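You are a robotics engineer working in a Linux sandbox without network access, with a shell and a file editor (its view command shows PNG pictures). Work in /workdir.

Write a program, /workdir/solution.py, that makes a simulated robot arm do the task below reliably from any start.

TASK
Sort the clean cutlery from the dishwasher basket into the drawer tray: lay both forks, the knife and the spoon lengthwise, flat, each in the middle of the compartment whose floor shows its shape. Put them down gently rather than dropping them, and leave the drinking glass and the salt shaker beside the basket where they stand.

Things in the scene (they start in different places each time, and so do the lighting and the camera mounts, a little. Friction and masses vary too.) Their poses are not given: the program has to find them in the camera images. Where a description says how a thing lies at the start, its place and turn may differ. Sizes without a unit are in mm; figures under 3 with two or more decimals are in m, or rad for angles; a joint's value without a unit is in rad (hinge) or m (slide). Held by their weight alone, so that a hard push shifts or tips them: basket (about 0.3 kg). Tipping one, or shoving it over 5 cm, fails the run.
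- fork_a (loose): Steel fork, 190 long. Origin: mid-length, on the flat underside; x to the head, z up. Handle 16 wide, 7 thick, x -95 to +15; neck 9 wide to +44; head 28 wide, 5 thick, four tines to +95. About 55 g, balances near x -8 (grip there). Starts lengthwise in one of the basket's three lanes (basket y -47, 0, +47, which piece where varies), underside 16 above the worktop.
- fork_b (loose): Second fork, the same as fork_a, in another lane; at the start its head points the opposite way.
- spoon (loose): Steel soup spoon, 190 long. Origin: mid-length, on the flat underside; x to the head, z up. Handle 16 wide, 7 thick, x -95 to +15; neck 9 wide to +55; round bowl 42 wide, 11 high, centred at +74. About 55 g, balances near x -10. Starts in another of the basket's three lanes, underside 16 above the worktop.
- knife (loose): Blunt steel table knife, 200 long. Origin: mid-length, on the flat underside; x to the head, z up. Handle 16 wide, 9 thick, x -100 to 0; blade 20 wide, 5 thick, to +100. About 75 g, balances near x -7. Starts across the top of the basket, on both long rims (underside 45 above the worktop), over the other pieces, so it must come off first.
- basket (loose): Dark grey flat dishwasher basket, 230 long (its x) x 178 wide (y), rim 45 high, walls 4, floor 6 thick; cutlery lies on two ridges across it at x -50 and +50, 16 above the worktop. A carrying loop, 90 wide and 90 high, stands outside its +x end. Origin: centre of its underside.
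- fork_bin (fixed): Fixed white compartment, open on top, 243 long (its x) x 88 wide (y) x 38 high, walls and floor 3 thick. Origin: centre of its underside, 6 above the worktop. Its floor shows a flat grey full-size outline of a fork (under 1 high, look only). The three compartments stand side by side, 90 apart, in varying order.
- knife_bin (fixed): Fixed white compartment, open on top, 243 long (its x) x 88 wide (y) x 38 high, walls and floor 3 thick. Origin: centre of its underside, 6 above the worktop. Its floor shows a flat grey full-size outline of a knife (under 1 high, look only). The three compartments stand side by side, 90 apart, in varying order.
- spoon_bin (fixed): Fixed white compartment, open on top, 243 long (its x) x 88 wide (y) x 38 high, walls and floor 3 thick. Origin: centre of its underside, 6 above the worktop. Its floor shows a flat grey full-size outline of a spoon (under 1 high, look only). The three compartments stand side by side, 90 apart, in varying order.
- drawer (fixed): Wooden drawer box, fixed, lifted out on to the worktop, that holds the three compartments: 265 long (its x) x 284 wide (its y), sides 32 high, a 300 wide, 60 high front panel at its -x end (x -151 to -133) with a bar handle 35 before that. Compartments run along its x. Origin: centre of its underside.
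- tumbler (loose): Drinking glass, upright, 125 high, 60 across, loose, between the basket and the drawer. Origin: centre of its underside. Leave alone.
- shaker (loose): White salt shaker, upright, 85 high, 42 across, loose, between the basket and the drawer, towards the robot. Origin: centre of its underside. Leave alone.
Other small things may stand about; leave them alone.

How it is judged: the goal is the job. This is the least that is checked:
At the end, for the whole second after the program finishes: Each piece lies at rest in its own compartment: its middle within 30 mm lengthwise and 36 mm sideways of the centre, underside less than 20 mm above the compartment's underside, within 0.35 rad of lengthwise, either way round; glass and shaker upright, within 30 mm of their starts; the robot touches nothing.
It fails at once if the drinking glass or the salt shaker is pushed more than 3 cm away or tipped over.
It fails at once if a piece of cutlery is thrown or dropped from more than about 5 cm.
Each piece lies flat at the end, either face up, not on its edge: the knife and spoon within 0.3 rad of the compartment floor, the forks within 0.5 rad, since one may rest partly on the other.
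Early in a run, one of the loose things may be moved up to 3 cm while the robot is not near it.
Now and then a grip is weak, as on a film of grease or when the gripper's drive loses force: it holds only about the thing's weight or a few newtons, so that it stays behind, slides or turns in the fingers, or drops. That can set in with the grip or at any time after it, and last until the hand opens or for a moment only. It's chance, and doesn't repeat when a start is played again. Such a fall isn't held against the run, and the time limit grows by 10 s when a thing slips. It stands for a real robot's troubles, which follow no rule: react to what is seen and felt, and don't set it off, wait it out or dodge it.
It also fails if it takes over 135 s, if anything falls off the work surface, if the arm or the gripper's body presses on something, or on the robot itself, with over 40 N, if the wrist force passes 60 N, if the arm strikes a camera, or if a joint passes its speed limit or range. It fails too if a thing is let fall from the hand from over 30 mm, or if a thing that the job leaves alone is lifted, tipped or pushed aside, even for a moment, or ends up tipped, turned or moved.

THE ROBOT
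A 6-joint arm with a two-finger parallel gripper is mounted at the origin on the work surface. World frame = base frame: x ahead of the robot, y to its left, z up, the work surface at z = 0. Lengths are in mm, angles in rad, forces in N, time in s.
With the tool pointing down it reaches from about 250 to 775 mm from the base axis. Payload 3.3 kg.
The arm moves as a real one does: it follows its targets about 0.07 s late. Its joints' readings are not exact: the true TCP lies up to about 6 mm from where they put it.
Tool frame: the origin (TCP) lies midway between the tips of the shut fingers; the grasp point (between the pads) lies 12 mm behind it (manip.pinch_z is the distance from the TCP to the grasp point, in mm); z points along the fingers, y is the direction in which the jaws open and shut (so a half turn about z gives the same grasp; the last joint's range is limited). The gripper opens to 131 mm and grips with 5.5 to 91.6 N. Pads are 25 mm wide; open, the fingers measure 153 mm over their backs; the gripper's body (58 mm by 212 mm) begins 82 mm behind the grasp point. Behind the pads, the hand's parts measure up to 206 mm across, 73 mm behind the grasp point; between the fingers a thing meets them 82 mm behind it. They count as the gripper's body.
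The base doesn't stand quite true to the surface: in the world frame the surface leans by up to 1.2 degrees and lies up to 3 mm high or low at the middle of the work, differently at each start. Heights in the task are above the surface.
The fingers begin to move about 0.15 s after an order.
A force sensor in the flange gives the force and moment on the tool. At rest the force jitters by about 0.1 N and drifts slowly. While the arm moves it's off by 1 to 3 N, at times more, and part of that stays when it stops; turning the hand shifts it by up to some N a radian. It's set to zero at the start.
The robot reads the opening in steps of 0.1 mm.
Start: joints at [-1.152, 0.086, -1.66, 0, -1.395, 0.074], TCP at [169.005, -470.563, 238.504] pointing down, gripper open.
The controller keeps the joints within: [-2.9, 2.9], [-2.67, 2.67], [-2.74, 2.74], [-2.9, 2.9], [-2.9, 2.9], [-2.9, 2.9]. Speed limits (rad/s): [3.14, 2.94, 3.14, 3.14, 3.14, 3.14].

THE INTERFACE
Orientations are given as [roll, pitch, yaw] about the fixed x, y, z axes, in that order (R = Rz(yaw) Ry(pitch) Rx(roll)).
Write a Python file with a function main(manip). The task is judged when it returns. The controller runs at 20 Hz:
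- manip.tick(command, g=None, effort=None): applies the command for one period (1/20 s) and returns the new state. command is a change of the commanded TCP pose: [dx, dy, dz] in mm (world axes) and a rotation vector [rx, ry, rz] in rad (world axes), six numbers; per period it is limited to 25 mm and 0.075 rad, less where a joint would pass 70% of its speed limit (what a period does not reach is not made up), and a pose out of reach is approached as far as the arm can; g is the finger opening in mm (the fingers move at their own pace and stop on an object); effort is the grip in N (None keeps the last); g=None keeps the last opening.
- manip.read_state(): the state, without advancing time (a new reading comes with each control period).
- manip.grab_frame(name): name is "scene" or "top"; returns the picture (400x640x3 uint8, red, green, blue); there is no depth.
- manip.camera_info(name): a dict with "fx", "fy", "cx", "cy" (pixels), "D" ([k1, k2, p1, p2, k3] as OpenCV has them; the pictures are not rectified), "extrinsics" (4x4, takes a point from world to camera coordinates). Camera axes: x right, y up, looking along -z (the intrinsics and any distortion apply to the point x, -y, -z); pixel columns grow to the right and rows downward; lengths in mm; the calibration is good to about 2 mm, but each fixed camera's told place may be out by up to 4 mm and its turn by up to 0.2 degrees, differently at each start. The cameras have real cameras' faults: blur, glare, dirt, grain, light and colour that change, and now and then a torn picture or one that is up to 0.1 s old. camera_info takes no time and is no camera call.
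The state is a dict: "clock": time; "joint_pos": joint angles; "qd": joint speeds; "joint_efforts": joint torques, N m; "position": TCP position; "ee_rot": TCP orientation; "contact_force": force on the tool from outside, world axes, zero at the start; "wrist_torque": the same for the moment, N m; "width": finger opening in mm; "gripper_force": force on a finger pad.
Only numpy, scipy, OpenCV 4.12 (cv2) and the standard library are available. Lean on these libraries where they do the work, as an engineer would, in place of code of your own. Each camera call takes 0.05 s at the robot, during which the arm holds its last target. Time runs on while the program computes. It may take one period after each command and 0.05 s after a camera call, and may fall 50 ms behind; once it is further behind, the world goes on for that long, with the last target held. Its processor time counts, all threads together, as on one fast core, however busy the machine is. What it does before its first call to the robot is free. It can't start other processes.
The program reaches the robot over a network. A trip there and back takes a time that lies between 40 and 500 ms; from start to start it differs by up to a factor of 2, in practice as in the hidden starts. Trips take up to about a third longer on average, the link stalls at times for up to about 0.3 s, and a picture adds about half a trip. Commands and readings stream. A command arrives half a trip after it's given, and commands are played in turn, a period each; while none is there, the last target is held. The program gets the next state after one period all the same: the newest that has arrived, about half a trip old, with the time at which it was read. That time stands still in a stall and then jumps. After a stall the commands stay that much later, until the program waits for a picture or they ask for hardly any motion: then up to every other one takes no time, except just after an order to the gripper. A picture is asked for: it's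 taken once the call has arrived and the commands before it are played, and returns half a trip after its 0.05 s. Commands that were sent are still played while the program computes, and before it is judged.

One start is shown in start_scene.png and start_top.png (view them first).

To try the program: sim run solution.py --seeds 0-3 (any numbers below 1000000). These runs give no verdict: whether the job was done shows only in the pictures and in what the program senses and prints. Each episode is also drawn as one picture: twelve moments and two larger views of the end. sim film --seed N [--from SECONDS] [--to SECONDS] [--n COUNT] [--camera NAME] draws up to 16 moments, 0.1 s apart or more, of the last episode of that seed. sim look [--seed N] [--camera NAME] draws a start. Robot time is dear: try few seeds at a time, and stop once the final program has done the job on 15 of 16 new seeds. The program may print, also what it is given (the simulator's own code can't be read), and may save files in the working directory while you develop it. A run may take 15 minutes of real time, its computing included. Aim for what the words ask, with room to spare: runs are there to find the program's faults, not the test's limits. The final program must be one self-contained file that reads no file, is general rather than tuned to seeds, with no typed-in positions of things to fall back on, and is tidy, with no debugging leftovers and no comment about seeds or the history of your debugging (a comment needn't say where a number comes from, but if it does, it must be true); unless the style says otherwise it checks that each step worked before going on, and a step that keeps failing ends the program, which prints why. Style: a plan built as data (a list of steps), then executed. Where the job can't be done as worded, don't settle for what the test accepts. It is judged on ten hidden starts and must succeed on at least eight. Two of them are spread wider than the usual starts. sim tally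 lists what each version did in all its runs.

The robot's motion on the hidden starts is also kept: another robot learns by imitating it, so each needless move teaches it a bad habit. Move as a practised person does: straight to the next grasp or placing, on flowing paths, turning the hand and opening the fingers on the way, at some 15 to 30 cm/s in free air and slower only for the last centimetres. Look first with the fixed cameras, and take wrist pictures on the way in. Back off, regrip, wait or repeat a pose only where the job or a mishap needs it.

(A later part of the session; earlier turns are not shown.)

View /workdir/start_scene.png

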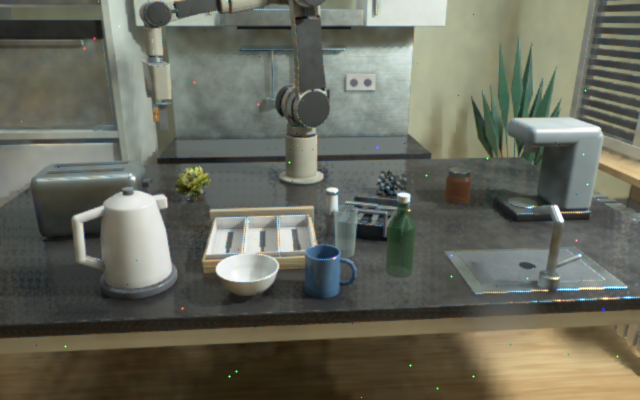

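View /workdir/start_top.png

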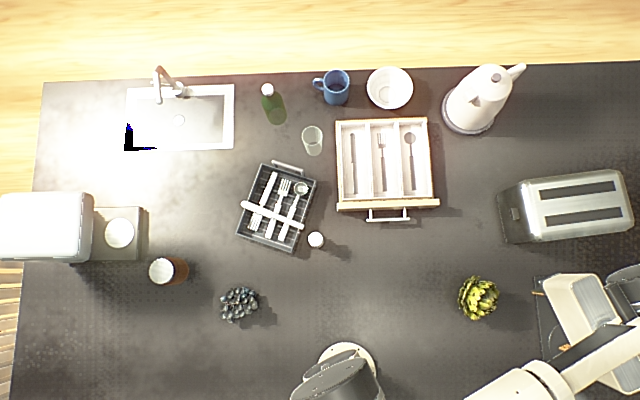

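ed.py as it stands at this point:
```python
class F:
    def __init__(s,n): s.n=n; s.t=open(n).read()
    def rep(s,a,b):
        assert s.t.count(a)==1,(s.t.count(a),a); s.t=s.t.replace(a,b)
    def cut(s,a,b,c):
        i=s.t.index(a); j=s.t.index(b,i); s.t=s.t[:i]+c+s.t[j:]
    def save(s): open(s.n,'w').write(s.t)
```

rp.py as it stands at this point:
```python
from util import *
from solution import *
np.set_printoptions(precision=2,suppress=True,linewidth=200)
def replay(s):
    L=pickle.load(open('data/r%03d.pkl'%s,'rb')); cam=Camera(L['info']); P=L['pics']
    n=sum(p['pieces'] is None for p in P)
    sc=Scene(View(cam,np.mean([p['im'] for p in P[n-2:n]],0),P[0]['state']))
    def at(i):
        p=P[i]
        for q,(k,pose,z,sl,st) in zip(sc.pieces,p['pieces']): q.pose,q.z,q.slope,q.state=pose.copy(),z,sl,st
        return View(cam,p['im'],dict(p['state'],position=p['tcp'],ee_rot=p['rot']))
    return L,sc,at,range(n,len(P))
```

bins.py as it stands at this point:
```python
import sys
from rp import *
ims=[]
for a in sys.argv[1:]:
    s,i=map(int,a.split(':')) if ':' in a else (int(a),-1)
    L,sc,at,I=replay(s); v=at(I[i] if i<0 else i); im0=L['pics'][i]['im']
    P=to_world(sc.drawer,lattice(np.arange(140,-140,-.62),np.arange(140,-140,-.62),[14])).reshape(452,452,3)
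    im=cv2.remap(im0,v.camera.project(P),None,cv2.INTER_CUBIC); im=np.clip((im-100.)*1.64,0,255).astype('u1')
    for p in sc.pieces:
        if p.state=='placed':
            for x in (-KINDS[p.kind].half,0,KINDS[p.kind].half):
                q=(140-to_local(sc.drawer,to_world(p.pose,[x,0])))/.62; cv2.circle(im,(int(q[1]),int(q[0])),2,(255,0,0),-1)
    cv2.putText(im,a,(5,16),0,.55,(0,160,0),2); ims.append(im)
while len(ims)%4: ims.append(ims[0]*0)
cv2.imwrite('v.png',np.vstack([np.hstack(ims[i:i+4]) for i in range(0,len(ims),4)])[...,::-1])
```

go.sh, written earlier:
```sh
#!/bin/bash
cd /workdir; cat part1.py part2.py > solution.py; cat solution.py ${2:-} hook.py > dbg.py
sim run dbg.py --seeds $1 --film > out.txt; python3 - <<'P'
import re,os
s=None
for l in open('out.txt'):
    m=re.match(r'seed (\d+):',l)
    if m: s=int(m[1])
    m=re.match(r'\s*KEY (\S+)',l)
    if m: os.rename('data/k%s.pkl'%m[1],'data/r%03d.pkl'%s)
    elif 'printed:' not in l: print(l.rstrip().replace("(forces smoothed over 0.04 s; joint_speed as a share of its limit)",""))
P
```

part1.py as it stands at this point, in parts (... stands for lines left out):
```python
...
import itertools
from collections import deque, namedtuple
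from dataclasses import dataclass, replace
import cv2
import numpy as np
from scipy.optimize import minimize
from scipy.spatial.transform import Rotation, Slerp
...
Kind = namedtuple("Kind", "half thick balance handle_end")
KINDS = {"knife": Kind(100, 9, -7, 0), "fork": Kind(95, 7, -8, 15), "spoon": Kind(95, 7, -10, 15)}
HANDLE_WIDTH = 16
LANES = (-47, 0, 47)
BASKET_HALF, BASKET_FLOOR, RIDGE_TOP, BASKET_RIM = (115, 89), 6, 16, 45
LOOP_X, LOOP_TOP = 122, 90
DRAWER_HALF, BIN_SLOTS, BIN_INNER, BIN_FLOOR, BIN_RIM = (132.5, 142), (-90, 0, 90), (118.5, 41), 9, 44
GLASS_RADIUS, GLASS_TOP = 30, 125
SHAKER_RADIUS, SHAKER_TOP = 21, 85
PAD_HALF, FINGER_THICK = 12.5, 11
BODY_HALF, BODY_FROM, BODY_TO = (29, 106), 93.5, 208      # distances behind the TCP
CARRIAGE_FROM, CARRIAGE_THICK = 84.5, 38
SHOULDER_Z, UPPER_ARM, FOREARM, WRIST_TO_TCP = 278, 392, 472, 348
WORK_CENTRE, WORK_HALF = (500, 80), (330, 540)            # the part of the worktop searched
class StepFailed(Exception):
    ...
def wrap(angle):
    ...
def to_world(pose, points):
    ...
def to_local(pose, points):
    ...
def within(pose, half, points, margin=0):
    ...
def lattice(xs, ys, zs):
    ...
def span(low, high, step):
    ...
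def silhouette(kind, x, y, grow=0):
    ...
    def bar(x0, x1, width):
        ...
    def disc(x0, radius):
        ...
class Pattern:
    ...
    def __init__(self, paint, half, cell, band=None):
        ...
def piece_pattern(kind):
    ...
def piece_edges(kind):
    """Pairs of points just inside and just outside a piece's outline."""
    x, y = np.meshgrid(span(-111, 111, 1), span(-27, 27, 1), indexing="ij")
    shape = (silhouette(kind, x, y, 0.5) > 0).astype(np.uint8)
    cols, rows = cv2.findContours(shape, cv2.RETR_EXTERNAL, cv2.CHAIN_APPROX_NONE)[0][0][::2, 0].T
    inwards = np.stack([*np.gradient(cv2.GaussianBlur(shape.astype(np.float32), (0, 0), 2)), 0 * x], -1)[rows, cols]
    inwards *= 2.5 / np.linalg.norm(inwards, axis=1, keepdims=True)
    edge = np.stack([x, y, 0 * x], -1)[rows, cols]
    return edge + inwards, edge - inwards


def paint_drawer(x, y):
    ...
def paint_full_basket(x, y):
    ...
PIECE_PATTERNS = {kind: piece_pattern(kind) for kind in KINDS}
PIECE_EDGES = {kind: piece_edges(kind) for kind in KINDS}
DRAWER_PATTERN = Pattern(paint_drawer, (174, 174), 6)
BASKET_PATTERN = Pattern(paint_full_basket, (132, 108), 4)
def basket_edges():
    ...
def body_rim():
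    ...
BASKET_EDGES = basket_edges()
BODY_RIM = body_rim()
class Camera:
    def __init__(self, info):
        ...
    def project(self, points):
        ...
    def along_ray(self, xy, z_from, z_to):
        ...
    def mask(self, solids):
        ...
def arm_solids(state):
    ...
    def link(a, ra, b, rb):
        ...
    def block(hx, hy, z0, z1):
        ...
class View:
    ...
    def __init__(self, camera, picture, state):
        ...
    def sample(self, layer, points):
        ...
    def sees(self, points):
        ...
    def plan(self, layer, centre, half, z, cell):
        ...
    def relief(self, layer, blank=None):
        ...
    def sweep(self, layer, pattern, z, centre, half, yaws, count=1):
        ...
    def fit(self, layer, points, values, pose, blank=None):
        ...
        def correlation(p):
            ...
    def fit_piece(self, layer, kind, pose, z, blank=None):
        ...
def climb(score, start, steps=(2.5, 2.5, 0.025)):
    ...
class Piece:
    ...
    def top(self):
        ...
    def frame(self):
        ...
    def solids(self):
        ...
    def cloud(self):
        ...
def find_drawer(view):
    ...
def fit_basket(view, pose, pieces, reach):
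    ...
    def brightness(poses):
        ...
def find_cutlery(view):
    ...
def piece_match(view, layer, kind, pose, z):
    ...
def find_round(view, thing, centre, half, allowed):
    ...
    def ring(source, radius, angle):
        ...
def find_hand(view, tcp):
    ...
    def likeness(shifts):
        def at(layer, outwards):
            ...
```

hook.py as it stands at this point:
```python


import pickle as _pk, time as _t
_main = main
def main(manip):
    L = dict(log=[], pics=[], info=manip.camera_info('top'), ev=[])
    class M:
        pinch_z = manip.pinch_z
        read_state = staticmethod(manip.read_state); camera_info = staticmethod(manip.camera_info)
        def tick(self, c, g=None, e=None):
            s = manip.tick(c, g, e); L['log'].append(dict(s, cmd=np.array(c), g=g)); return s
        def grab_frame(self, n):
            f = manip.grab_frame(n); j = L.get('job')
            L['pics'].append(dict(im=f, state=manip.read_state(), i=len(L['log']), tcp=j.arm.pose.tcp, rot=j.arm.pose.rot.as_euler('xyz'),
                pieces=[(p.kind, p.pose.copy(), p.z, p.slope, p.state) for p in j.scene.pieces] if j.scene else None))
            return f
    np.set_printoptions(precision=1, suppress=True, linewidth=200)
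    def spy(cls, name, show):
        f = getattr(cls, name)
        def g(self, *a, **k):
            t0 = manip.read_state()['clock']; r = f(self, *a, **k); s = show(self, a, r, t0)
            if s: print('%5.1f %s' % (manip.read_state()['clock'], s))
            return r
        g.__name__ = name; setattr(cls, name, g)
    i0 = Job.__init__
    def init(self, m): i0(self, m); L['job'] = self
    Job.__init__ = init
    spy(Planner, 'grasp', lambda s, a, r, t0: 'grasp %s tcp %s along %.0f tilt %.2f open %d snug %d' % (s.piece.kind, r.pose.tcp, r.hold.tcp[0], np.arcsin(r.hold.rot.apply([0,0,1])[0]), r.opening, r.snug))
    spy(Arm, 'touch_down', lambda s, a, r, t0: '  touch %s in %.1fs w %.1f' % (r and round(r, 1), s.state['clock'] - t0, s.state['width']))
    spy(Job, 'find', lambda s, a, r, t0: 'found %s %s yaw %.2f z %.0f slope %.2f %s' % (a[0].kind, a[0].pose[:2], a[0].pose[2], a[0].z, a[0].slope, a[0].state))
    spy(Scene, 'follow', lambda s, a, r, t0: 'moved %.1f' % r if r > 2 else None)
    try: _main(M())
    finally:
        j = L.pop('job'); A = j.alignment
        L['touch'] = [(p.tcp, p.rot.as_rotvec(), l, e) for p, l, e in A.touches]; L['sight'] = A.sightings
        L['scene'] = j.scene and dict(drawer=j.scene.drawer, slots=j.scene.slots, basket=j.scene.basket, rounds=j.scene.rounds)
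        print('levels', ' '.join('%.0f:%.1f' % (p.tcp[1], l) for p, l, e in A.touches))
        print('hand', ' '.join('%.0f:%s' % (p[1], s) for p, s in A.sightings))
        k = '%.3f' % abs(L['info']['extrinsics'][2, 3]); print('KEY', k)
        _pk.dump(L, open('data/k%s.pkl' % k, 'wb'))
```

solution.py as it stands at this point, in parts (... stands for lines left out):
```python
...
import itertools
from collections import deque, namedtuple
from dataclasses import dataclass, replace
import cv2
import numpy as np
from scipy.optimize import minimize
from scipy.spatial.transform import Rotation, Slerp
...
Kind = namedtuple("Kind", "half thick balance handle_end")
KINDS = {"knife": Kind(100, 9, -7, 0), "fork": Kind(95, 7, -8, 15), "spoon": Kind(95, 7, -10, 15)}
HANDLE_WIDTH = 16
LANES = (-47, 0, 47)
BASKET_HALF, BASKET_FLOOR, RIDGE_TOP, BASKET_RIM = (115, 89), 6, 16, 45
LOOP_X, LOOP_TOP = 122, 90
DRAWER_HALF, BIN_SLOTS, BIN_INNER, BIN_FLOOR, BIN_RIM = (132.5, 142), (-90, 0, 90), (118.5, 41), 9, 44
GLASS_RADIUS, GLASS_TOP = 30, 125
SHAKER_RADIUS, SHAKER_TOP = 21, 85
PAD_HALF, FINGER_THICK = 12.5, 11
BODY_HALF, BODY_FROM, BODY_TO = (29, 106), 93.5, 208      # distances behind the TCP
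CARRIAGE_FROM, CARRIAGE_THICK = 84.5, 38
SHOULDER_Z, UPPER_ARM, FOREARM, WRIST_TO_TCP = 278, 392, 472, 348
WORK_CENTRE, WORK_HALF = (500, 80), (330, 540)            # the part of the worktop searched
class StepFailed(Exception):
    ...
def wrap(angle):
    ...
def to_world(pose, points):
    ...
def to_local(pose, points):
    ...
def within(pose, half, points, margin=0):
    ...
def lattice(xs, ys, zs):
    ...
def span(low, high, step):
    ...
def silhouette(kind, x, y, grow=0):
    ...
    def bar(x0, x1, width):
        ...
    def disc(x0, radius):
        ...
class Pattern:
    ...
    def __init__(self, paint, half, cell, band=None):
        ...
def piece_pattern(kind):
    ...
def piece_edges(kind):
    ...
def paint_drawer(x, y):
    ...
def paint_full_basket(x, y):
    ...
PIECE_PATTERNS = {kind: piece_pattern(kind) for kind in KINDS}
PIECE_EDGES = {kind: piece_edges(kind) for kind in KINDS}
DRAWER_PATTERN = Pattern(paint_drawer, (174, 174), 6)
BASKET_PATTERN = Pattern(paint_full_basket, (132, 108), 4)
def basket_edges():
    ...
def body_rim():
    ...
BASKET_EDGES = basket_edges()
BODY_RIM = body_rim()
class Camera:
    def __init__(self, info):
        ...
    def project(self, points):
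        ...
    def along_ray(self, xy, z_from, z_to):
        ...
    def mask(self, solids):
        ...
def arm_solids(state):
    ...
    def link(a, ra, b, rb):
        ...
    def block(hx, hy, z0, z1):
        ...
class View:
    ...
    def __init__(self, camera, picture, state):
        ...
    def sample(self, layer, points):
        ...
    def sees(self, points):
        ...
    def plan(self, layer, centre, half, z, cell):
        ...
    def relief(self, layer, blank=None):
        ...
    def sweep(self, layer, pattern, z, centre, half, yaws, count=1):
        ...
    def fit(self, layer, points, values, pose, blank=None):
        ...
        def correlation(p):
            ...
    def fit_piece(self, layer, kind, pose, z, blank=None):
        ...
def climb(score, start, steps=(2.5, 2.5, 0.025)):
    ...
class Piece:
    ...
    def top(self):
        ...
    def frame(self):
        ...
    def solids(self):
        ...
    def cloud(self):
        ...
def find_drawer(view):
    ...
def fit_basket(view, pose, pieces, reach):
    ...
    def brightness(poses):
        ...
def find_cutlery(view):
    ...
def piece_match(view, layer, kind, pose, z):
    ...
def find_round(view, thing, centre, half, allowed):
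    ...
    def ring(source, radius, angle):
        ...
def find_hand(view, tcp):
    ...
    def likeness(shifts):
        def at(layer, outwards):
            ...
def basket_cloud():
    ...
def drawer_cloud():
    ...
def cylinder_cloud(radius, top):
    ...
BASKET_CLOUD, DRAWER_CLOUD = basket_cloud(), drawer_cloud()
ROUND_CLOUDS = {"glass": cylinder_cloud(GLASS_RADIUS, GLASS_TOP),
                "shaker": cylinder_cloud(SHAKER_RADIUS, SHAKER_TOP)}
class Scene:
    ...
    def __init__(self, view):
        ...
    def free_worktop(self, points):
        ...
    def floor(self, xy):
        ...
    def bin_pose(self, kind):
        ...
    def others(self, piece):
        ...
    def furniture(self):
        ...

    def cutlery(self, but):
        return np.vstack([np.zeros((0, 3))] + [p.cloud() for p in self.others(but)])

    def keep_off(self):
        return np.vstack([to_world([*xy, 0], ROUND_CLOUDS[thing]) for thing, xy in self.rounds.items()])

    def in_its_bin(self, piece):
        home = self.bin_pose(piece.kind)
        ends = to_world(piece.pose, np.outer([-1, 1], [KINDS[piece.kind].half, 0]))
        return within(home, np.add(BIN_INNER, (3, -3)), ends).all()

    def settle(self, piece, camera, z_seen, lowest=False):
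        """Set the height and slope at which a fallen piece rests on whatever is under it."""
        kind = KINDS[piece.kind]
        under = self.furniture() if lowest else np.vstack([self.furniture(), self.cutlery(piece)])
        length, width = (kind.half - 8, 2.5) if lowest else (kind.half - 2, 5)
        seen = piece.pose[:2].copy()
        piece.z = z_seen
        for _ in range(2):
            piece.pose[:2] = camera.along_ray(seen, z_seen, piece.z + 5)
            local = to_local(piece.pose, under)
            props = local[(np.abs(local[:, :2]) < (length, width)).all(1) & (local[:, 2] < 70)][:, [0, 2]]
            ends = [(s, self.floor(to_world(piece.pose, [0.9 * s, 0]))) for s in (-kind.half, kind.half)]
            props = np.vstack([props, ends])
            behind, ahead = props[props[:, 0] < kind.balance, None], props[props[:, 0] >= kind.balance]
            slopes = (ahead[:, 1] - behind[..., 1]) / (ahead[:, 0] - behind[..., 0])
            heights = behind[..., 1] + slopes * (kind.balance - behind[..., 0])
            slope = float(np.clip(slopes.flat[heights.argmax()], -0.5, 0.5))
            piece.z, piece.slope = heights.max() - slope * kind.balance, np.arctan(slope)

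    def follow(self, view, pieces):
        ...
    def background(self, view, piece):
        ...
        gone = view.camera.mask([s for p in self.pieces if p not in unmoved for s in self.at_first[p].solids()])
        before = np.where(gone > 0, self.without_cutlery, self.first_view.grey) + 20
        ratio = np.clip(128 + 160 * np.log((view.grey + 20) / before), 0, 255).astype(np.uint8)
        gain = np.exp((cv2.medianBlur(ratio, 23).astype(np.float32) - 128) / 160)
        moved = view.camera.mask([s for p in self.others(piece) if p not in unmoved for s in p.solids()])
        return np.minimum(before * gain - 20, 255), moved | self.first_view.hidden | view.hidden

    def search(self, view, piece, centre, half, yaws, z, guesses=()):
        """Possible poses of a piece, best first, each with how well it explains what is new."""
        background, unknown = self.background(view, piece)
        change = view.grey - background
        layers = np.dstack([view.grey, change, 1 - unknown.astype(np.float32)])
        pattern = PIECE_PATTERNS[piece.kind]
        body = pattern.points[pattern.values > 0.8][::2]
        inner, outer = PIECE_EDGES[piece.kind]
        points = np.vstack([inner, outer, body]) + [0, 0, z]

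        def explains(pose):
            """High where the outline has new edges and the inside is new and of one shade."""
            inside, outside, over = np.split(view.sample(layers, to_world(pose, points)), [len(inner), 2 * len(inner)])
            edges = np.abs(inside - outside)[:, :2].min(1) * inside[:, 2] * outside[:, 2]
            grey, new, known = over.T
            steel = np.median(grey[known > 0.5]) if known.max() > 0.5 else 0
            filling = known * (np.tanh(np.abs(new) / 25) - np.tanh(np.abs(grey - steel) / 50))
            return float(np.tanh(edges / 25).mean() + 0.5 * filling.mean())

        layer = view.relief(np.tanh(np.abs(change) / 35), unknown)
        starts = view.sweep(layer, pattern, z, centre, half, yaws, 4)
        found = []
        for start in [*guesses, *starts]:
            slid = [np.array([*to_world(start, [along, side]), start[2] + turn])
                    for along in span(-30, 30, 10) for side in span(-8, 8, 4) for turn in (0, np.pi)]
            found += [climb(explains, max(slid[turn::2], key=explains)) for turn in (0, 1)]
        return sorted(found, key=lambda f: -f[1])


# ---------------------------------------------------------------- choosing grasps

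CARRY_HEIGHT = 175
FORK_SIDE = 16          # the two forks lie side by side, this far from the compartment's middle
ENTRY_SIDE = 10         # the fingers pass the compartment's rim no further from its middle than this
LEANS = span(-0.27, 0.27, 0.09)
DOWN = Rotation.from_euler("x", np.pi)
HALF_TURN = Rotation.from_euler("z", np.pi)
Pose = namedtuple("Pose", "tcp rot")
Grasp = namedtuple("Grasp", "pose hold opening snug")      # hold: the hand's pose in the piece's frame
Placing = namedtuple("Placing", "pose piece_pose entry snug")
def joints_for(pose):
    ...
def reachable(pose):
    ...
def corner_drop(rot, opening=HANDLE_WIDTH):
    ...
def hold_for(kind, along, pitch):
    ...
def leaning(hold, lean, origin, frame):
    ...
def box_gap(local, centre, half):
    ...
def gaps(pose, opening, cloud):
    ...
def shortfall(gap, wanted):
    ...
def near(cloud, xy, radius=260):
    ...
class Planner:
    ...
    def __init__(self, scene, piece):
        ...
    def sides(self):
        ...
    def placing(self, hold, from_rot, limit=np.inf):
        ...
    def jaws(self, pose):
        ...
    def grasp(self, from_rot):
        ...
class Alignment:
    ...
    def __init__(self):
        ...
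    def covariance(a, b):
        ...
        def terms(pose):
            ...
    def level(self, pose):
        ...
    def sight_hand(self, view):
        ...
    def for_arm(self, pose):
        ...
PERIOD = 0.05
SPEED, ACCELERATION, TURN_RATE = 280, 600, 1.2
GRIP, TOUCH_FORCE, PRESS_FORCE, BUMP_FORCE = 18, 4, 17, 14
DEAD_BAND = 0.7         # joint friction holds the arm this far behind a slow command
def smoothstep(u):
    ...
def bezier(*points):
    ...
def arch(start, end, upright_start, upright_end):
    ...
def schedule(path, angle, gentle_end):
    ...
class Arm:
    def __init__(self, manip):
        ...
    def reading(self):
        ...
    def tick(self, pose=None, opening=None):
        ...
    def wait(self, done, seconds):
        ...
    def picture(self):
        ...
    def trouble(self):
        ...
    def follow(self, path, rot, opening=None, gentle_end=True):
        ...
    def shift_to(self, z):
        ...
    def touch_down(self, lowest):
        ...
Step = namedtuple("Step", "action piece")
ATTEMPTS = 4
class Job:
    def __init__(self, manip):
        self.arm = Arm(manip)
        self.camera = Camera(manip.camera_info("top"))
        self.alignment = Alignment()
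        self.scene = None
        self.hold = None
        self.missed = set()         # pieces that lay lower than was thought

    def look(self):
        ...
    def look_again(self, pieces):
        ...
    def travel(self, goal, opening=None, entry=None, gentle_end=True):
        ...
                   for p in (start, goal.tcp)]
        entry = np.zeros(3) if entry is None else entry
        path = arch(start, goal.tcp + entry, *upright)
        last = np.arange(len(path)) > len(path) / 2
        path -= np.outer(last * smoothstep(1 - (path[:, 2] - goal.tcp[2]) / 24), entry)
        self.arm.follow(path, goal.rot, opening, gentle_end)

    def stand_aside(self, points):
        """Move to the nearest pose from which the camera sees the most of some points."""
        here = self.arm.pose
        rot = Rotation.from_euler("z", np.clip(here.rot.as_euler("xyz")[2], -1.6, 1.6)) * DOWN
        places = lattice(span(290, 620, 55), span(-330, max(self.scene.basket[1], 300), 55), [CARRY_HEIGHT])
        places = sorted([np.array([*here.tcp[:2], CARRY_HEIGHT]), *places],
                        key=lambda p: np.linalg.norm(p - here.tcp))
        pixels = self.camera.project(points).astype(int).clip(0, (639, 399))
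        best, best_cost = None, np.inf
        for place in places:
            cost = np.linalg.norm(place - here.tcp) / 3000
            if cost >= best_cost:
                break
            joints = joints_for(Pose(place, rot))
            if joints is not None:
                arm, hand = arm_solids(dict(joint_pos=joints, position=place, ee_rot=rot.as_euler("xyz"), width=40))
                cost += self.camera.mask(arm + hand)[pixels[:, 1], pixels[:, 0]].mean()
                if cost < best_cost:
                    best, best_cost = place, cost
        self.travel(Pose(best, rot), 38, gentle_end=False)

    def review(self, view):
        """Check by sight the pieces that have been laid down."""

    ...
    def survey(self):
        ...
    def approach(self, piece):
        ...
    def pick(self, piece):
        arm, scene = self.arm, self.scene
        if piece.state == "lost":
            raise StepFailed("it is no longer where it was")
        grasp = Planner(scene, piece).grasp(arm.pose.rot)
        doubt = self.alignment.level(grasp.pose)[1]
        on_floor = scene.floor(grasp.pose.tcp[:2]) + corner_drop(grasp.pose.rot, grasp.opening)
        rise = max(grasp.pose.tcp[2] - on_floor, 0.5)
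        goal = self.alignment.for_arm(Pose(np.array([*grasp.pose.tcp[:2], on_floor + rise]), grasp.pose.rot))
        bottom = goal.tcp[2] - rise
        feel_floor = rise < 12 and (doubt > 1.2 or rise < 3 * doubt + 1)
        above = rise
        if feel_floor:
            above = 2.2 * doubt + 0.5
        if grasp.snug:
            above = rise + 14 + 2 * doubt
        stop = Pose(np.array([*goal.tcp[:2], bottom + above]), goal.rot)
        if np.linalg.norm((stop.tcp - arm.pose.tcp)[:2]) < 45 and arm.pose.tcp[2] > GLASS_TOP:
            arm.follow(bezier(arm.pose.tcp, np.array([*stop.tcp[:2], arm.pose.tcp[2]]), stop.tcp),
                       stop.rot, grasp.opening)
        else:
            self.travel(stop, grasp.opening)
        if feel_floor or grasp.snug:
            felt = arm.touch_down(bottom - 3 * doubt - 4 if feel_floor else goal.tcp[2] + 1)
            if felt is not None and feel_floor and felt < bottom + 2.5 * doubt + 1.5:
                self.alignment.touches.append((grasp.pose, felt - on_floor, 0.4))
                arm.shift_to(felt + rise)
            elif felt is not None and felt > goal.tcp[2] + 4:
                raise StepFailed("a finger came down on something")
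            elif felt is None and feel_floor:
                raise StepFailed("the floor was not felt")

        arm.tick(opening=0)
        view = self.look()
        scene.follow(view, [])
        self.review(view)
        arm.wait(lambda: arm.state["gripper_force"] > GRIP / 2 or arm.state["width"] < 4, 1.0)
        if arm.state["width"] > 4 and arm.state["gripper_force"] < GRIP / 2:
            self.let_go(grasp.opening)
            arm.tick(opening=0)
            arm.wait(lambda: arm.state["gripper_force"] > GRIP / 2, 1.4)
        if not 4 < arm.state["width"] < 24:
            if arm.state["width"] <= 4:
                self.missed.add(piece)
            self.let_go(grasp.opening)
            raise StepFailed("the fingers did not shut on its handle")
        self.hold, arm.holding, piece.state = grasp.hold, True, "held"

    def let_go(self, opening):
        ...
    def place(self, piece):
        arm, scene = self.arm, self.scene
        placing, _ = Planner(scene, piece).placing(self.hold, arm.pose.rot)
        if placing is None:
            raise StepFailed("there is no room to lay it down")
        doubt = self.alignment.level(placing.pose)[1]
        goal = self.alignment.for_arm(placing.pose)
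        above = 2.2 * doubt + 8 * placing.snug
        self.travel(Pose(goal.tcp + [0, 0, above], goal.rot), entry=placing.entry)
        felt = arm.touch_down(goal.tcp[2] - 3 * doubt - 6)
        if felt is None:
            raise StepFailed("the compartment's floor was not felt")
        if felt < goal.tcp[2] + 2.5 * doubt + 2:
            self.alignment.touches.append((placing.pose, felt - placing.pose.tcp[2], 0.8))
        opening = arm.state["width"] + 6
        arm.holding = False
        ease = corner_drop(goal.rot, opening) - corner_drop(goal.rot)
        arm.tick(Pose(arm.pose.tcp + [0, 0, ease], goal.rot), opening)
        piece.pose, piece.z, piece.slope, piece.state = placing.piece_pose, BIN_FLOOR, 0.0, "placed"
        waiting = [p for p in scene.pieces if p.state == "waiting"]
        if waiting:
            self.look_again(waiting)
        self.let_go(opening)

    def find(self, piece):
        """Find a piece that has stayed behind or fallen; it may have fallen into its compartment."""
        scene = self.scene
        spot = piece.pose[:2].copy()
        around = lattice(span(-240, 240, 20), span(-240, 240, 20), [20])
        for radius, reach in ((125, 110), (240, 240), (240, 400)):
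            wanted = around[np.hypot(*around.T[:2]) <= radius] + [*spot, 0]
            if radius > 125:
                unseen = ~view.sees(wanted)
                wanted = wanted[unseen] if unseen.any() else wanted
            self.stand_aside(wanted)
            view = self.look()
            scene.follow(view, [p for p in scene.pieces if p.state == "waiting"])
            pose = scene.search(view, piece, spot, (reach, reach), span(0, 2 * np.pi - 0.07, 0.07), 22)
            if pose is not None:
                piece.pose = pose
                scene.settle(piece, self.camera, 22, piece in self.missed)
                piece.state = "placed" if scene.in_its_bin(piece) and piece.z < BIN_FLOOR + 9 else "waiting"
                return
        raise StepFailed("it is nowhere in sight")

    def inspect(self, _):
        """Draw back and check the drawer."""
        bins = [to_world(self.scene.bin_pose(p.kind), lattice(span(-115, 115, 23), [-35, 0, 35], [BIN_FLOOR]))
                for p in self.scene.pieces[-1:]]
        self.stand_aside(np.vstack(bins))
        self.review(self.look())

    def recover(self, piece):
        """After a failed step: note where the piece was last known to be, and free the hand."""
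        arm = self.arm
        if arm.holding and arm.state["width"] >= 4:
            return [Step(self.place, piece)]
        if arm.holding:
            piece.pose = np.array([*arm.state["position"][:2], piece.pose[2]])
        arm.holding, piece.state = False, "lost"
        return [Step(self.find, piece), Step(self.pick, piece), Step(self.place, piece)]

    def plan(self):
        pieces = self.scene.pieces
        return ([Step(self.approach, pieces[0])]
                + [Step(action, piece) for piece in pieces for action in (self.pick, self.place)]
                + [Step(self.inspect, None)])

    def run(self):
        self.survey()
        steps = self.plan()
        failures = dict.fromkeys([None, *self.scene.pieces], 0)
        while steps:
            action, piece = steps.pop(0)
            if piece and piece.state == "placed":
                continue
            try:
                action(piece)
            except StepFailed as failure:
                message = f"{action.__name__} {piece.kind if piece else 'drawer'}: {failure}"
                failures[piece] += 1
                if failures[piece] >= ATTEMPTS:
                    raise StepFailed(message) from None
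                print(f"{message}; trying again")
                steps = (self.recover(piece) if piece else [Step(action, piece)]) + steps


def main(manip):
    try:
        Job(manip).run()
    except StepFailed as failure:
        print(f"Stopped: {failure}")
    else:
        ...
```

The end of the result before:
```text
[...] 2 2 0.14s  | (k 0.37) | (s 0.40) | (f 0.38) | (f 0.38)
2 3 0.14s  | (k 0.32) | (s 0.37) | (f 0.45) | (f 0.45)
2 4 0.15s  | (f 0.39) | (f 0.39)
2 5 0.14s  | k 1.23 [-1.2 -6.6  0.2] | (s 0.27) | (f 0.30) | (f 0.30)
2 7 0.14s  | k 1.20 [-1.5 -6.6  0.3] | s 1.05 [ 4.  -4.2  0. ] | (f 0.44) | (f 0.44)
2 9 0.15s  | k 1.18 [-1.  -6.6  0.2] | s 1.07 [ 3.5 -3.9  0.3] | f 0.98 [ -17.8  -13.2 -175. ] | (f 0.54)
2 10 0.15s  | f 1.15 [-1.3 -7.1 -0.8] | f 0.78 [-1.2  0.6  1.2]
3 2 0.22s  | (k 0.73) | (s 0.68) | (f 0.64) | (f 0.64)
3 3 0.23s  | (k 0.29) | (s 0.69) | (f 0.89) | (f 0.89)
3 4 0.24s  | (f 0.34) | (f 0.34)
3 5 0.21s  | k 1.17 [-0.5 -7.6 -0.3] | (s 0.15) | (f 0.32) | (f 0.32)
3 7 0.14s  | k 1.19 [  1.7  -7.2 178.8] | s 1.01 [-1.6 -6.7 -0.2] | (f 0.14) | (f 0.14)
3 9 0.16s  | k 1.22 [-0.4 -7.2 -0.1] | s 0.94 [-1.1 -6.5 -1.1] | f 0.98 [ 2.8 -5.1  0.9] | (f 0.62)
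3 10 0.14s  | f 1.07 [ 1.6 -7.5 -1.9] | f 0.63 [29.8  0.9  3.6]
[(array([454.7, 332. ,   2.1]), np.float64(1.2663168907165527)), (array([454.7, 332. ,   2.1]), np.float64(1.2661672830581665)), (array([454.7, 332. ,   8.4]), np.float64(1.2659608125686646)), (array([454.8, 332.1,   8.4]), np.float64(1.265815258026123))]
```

```bash
cd /workdir; python3 - <<'E'
from ed import F
f=F('part2.py')
f.cut("    def search(self, view, piece","# ---------------------------------------------------------------- choosing",'''    def search(self, views, piece, centre, half, yaws, z, guesses=()):
        """Possible poses of a piece, best first, each with how well it explains what is new.

        A pose scores as in the worst of the views that show it, which rules out the arm's shadow.
        """
        pattern = PIECE_PATTERNS[piece.kind]
        body = pattern.points[pattern.values > 0.8][::2] + [0, 0, z]
        inner, outer = PIECE_EDGES[piece.kind] + [0, 0, z]
        points = np.vstack([inner, outer, body])
        layers, starts = {}, list(guesses)
        for view in views:
            background, unknown = self.background(view, piece)
            change = view.grey - background
            layers[view] = np.dstack([view.grey, change, 1 - unknown.astype(np.float32)])
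        for view in views[-1:]:
            starts += view.sweep(view.relief(np.tanh(np.abs(change) / 35), unknown), pattern, z, centre, half, yaws, 4)

        def explains(view, pose):
            """High where the outline has new edges and the inside is new and of one shade."""
            sampled = view.sample(layers[view], to_world(pose, points))
            inside, outside, over = np.split(sampled, [len(inner), 2 * len(inner)])
            edges = np.abs(inside - outside)[:, :2].min(1) * inside[:, 2] * outside[:, 2]
            grey, new, known = over.T
            steel = np.median(grey[known > 0.5]) if known.max() > 0.5 else 0
            filling = known * (np.tanh(np.abs(new) / 25) - np.tanh(np.abs(grey - steel) / 50))
            return float(np.tanh(edges / 25).mean() + 0.5 * filling.mean())

        found = []
        for start in starts:
            showing = [view for view in views if view.sees(to_world(start, body)).mean() > 0.85]

            def score(pose):
                return min(explains(view, pose) for view in showing)

            for turn in (0, np.pi) if showing else ():
                slid = [np.array([*to_world(start, [along, side]), start[2] + turn])
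                        for along in span(-30, 30, 10) for side in span(-8, 8, 4)]
                found.append(climb(score, max(slid, key=score)))
        return sorted(found, key=lambda f: -f[1])

    def verdict(self, kind, found):
        """The pose to believe and its score; one in the piece's compartment wins a close call."""
        return max(found, key=lambda f: f[1] + 0.12 * self.in_its_bin(kind, f[0]), default=(None, 0))


''')
f.cut("    def in_its_bin","    def settle",'''    def in_its_bin(self, kind, pose):
        ends = to_world(pose, np.outer([-1, 1], [KINDS[kind].half, 0]))
        return bool(within(self.bin_pose(kind), np.add(BIN_INNER, (3, -3)), ends).all())

''')
f.rep('''        """Check by sight the pieces that have been laid down."""
''','''        """Check by sight the pieces laid down since the last check; one that lies amiss counts as lost."""
        for piece in list(self.unchecked):
            if view.sees(piece.cloud()).mean() > 0.9:
                self.unchecked.remove(piece)
                found = self.scene.search([view], piece, piece.pose, (60, 50), piece.pose[2] + span(-0.6, 0.6, 0.075),
                                          piece.top, [piece.pose])
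                pose, score = self.scene.verdict(piece.kind, found)
                if score > 0.8 and not self.scene.in_its_bin(piece.kind, pose):
                    piece.state = "lost"
''')
f.rep("        self.missed = set() ","        self.unchecked = []         # pieces laid down but not yet seen there\n        self.missed = set() ")
f.rep('''BIN_FLOOR, 0.0, "placed"
''','''BIN_FLOOR, 0.0, "placed"
        self.unchecked.append(piece)
''')
f.cut("    def find(self, piece):","    def recover",'''    def find(self, piece):
        """Find a piece that has stayed behind or fallen; it may have fallen into its compartment."""
        scene, z = self.scene, 20
        around = lattice(span(-260, 260, 20), span(-260, 260, 20), [z])
        views, found = [], []
        for radius, enough in ((130, 0.95), (130, 0.45), (260, 0.45)):
            wanted = around[np.hypot(*around.T[:2]) <= radius] + [*piece.pose[:2], 0]
            if len(views) == 2:
                unseen = ~(views[0].sees(wanted) | views[1].sees(wanted))
                wanted = wanted[unseen] if unseen.any() else wanted
            self.stand_aside(wanted, [view.state["position"] for view in views])
            views.append(self.look())
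            scene.follow(views[-1], [p for p in scene.pieces if p.state == "waiting"])
            reach = 150 + 80 * len(views)
            found = scene.search(views, piece, piece.pose, (reach, reach), span(0, 2 * np.pi - 0.07, 0.07), z,
                                 [pose for pose, _ in found[:4]])
            pose, score = scene.verdict(piece.kind, found)
            if score > enough:
                break
        else:
            raise StepFailed("it is nowhere in sight")
        if not within(scene.drawer, DRAWER_HALF, pose[:2], 40):
            bright = views[-1].relief(views[-1].grey)
            sharper, score, seen = max((views[-1].fit_piece(bright, piece.kind, pose + [0, 0, turn], z)
                                        for turn in (0, np.pi)), key=lambda f: f[1])
            if score > 0.55 and seen > 0.85:
                pose = sharper
        piece.pose, piece.fallen = pose, True
        if scene.in_its_bin(piece.kind, pose):
            piece.z, piece.slope, piece.state = BIN_FLOOR, 0.0, "placed"
        else:
            scene.settle(piece, self.camera, z, piece in self.missed)
            piece.state = "waiting"

    def inspect(self, _):
        """Draw back and check by sight what has not been checked yet."""
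        if self.unchecked:
            self.stand_aside(np.vstack([to_world(p.pose, lattice(span(-120, 120, 20), [-30, 0, 30], [BIN_FLOOR]))
                                        for p in self.unchecked]))
            self.review(self.look())

''')
f.rep('''    def stand_aside(self, points):
        """Move to the nearest pose from which the camera sees the most of some points."""''','''    def stand_aside(self, points, tried=()):
        """Move to a near pose, away from those tried, that lets the camera see the most of some points."""''')
f.rep("            if joints is not None:\n","            if joints is not None and all(np.linalg.norm(place - p) > 100 for p in tried):\n")
f.rep('''        arm.tick(opening=0)
        view = self.look()''','''        arm.tick(opening=0)
        arm.wait(lambda: False, 0.2)
        view = self.look()''')
f.rep('''                steps = (self.recover(piece) if piece else [Step(action, piece)]) + steps
''','''                steps = (self.recover(piece) if piece else [Step(action, piece)]) + steps
            for lost in self.scene.pieces:
                if lost.state == "lost" and not self.arm.holding and Step(self.find, lost) not in steps:
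                    failures[lost] += 1
                    if failures[lost] >= ATTEMPTS:
                        raise StepFailed(f"the {lost.kind} keeps ending up in the wrong place")
                    print(f"the {lost.kind} is not where it should be; looking for it")
                    steps = self.recover(lost) + [s for s in steps if s.piece] + [Step(self.inspect, None)]
''')
f.save()
f=F('part1.py')
f.rep("    return edge + inwards, edge - inwards","    return np.stack([edge + inwards, edge - inwards])")
f.rep('''or placed
''','''or placed
    fallen: bool = False        # its pose is known less exactly than at the start
''')
f.save()
E
./go.sh 4-7
cat > t8.py <<'E'
import sys,time
from rp import *
np.set_printoptions(precision=1,suppress=True,linewidth=250)
for s in map(int,sys.argv[1:]):
    L,sc,at,I=replay(s); A=Alignment(); A.touches=[(Pose(t,Rotation.from_rotvec(r)),l,e) for t,r,l,e in L['touch']]
    for i in I:
        v=at(i); st=v.state; R=Rotation.from_euler("xyz", st["ee_rot"]); tcp=st['position']-[0,0,A.level(Pose(st['position'],R))[0]]
        sh=find_hand(v,tcp); jaw=R.apply([0,1,0])[:2]; rd=L['pics'][i]['state']
        if tcp[2]<60 and within(sc.basket,BASKET_HALF,tcp[:2]):
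            p=min([p for p in sc.pieces if p.state=='waiting'],key=lambda p:np.linalg.norm(p.pose[:2]-tcp[:2])+2*abs(p.z-tcp[2]))
            q,score,seen=v.fit_piece(v.relief(v.grey),p.kind,p.pose,p.top)
            print(s,i,p.kind,'w %.0f'%rd['width'],'jaw',jaw,'piece-tcp %.1f'%((q[:2]-tcp[:2])@jaw),'moved %.1f'%((q-p.pose)[:2]@jaw),'marker',None if sh is None else round(sh@jaw,1),'fit %.2f %.2f'%(score,seen),'read-cmd',rd['position']-st['position'])
        elif tcp[2]<60:
            P=[p for p in sc.pieces if p.state=='placed']; p=min(P,key=lambda p:np.linalg.norm(p.pose[:2]-tcp[:2]))
            print(s,i,'   put',p.kind,'marker says',None if sh is None else round(to_local(sc.drawer,tcp[:2]+sh)[1]-to_local(sc.drawer,p.pose[:2])[1],1),end=' ')
            k=sc.pieces.index(p); v2=at(i+1); p=sc.pieces[k]; r=sc.search([v2],p,p.pose,(10,10),[p.pose[2]],p.top,[p.pose])
            print('seen',r and (round(to_local(sc.drawer,r[0][0][:2])[1]-to_local(sc.drawer,p.pose[:2])[1],1),round(r[0][1],2)))
E
python3 t8.py 4 5 6 7; python3 bins.py 4:9 4 5:9 5 6:9 6 7:9 7
```

View /workdir/v.png

```text
seed 4: ran (50.13 s, 1.57 s of it while the program computed)
  peaks : {'wrist_N': 22.67, 'joint_speed': 0.46}
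      1.7 grasp knife tcp [555.6 160.8  44. ] along -14 tilt 0.00 open 48 snug 0
      5.9 grasp knife tcp [555.6 160.8  44. ] along -14 tilt 0.00 open 48 snug 0
     13.9   touch 9.4 in 2.5s w 15.9
     14.9 grasp spoon tcp [498.6 229.9  16. ] along -10 tilt 0.00 open 34 snug 0
     20.4   touch 6.4 in 2.6s w 34.0
     26.5   touch 10.0 in 1.4s w 15.7
     27.5 grasp fork tcp [496.7 135.3  16. ] along -8 tilt 0.00 open 34 snug 0
     35.6   touch 10.8 in 1.1s w 15.7
     36.6 grasp fork tcp [520.8 180.7  16. ] along -8 tilt 0.00 open 38 snug 0
     45.5   touch 11.0 in 0.9s w 15.7
    All four pieces are in the drawer.
    levels -36:0.4 230:0.4 -126:1.0 -232:1.8 -200:2.0
    hand 161:[-0.6  0.2] 161:[-0.4  0.4] -36:[ 0.  -3.2] 230:[-0.6  1.6] -126:[ 0.1 -0.3] 135:[-0.1  1.4] -232:[-0.9 -0.4] 180:[-0.3  1.2] -330:[-1.7 -0.8]
seed 5: ran (52.87 s, 1.63 s of it while the program computed)
  peaks : {'wrist_N': 28.05, 'joint_speed': 0.54}
      1.6 grasp knife tcp [490.9 258.6  44. ] along -14 tilt 0.00 open 48 snug 0
      5.8 grasp knife tcp [490.9 258.6  44. ] along -14 tilt 0.00 open 48 snug 0
     18.6   touch 3.0 in 4.6s w 15.9
     19.6 grasp spoon tcp [479.9 223.7  16. ] along -10 tilt 0.00 open 34 snug 0
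     24.8   touch 6.5 in 2.1s w 34.0
     30.6   touch 4.6 in 1.4s w 15.7
     31.6 grasp fork tcp [474.  272.8  16. ] along -8 tilt 0.00 open 34 snug 0
     39.6   touch 6.6 in 1.0s w 15.7
     40.6 grasp fork tcp [489.5 322.2  16. ] along -8 tilt 0.00 open 34 snug 0
     48.2   touch 9.4 in 0.6s w 15.5
    All four pieces are in the drawer.
    levels -149:-6.0 224:0.5 -61:-4.4 13:-2.4 46:0.4
    hand -149:[-0.1  2. ] 222:[1.3 2.4] -63:[0.9 1.8] 271:[1.9 3. ] 11:[1.4 2.2] -101:[-0.9  2.7]
seed 6: ran (48.88 s, 1.52 s of it while the program computed)
  peaks : {'wrist_N': 19.94, 'joint_speed': 0.53}
      0.9 grasp knife tcp [448.  236.7  44. ] along -14 tilt 0.00 open 48 snug 0
      4.9 grasp knife tcp [448.  236.7  44. ] along -14 tilt 0.00 open 48 snug 0
     12.6   touch 6.7 in 2.4s w 15.9
     13.4 grasp spoon tcp [442.8 298.4  16. ] along -10 tilt 0.00 open 34 snug 0
     18.7   touch 8.4 in 1.9s w 34.0
     24.5   touch 6.6 in 0.9s w 15.7
     25.4 grasp fork tcp [506.7 221.2  18.3] along -5 tilt 0.24 open 30 snug 0
     30.4   touch 15.6 in 1.6s w 30.0
     35.5   touch 10.0 in 0.9s w 16.3
     36.4 grasp fork tcp [467.  253.5  20.4] along -15 tilt -0.48 open 38 snug 0
     44.4   touch 14.0 in 0.8s w 15.7
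    All four pieces are in the drawer.
    levels -89:-2.3 298:2.4 -180:-2.4 221:-0.2 -16:-2.0 15:-0.8
    hand 237:[-1.7  1.1] 236:[-0.6  1.2] -90:[-0.3  0.3] 297:[-1.5  1.4] -181:[-0.1  0.4] 220:[-2.3 -0.7] -16:[-3.  0.] 253:[-3.1  2. ] 185:[-2.4  1.6]
seed 7: ran (51.07 s, 1.47 s of it while the program computed)
  peaks : {'wrist_N': 21.94, 'joint_speed': 0.53}
      1.3 grasp knife tcp [516.3 383.9  44. ] along -14 tilt 0.00 open 48 snug 0
      5.9 grasp knife tcp [516.3 383.9  44. ] along -14 tilt 0.00 open 48 snug 0
     14.1   touch 8.0 in 2.8s w 15.9
     15.0 grasp spoon tcp [500.  393.8  16. ] along -10 tilt 0.00 open 38 snug 0
     19.5   touch 10.9 in 1.3s w 38.0
     25.8   touch 6.4 in 1.4s w 15.9
     26.6 grasp fork tcp [513.  348.3  16. ] along -8 tilt 0.00 open 34 snug 0
     35.9   touch 5.3 in 1.3s w 15.7
     36.7 grasp fork tcp [481.5 438.1  16. ] along -8 tilt 0.00 open 34 snug 0
     46.7   touch 5.9 in 1.0s w 15.7
    All four pieces are in the drawer.
    levels 9:-1.0 394:4.9 -81:-2.6 -187:-3.7 -155:-3.1
    hand 384:[-2.6  0.9] 383:[-1.6  1.6] 392:[-1.2  1.9] -82:[1.6 0.3] 347:[-0.7  2.5] -188:[-0.   0.4] -274:[-1.  1.]
seed 4 drawn, picture: /workdir/pics/film_36_4.png
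seed 5 drawn, picture: /workdir/pics/film_36_5.png
seed 6 drawn, picture: /workdir/pics/film_36_6.png
seed 7 drawn, picture: /workdir/pics/film_36_7.png
4 run
4 3 knife w 16 jaw [-1.  0.] piece-tcp -3.1 moved -3.7 marker 0.1 fit 0.94 0.27 read-cmd [ 0.1 -0.2  0.5]
4 4    put knife marker says -3.4 seen (np.float64(-2.8), np.float64(1.06))
4 5 spoon w 16 jaw [-0.1 -1. ] piece-tcp -2.2 moved -2.1 marker -1.6 fit 0.86 0.30 read-cmd [ 0.  -0.3  0.3]
4 6    put spoon marker says -0.2 seen (np.float64(-3.8), np.float64(0.91))
4 7 fork w 16 jaw [-0.1 -1. ] piece-tcp -1.4 moved -1.2 marker -1.4 fit 0.92 0.15 read-cmd [ 0.1 -0.   0.6]
4 8    put fork marker says -0.5 seen (np.float64(-3.6), np.float64(0.81))
4 9 fork w 16 jaw [-0.1 -1. ] piece-tcp -0.5 moved 0.0 marker -1.2 fit 0.00 0.09 read-cmd [ 0.1 -0.1  0.6]
5 3 knife w 16 jaw [-1.  -0.2] piece-tcp -17.3 moved -17.3 marker None fit 0.58 0.30 read-cmd [ 0.1 -0.1  0.5]
5 4    put knife marker says 1.7 seen (np.float64(-1.7), np.float64(1.02))
5 5 spoon w 16 jaw [ 0.1 -1. ] piece-tcp -2.3 moved -0.3 marker -2.2 fit 0.92 0.30 read-cmd [-0.  -0.3  0.3]
5 6    put spoon marker says -0.5 seen (np.float64(-4.1), np.float64(0.8))
5 7 fork w 16 jaw [ 0.1 -1. ] piece-tcp -3.6 moved -1.5 marker -2.8 fit 0.83 0.37 read-cmd [ 0.1 -0.1  0.6]
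5 8    put fork marker says -0.1 seen (np.float64(-2.0), np.float64(1.02))
5 9 fork w 16 jaw [ 0.2 -1. ] piece-tcp -6.5 moved -4.3 marker None fit 0.84 0.37 read-cmd [-0.   0.   0.6]
6 3 knife w 16 jaw [-0.9 -0.4] piece-tcp -2.7 moved -3.8 marker -0.4 fit 0.78 0.29 read-cmd [ 0.2 -0.2  0.5]
6 4    put knife marker says -1.0 seen (np.float64(-5.6), np.float64(1.13))
6 5 spoon w 16 jaw [ 0.4 -0.9] piece-tcp -1.7 moved -0.3 marker -1.9 fit 0.94 0.43 read-cmd [-0.1 -0.3  0.1]
6 6    put spoon marker says -0.4 seen (np.float64(-4.3), np.float64(0.96))
6 7 fork w 16 jaw [ 0.4 -0.9] piece-tcp -3.0 moved -1.3 marker -0.1 fit 0.91 0.47 read-cmd [-0.2 -0.5 -0.6]
6 8    put fork marker says -0.5 seen (np.float64(-4.1), np.float64(0.86))
6 9 fork w 16 jaw [ 0.3 -0.9] piece-tcp -0.6 moved 0.6 marker -3.0 fit 0.97 0.16 read-cmd [-0.   0.1  0.6]
7 3 knife w 16 jaw [-1.  -0.1] piece-tcp -3.4 moved -5.8 marker -0.6 fit 0.88 0.29 read-cmd [ 0.2 -0.2  0.6]
7 4    put knife marker says None seen (np.float64(-4.7), np.float64(1.19))
7 5 spoon w 16 jaw [ 0.1 -1. ] piece-tcp -4.1 moved -2.5 marker -2.1 fit 0.97 0.31 read-cmd [-0.1 -0.4 -0. ]
7 6    put spoon marker says -1.3 seen (np.float64(-5.2), np.float64(0.93))
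7 7 fork w 16 jaw [ 0.2 -1. ] piece-tcp -4.8 moved -3.0 marker -2.6 fit 0.93 0.40 read-cmd [-0.2  0.3  0.6]
7 8    put fork marker says -1.0 seen (np.float64(-7.6), np.float64(1.06))
7 9 fork w 16 jaw [ 0.2 -1. ] piece-tcp -5.1 moved -3.2 marker None fit 0.97 0.31 read-cmd [ 0.1 -0.1  0.6]
```

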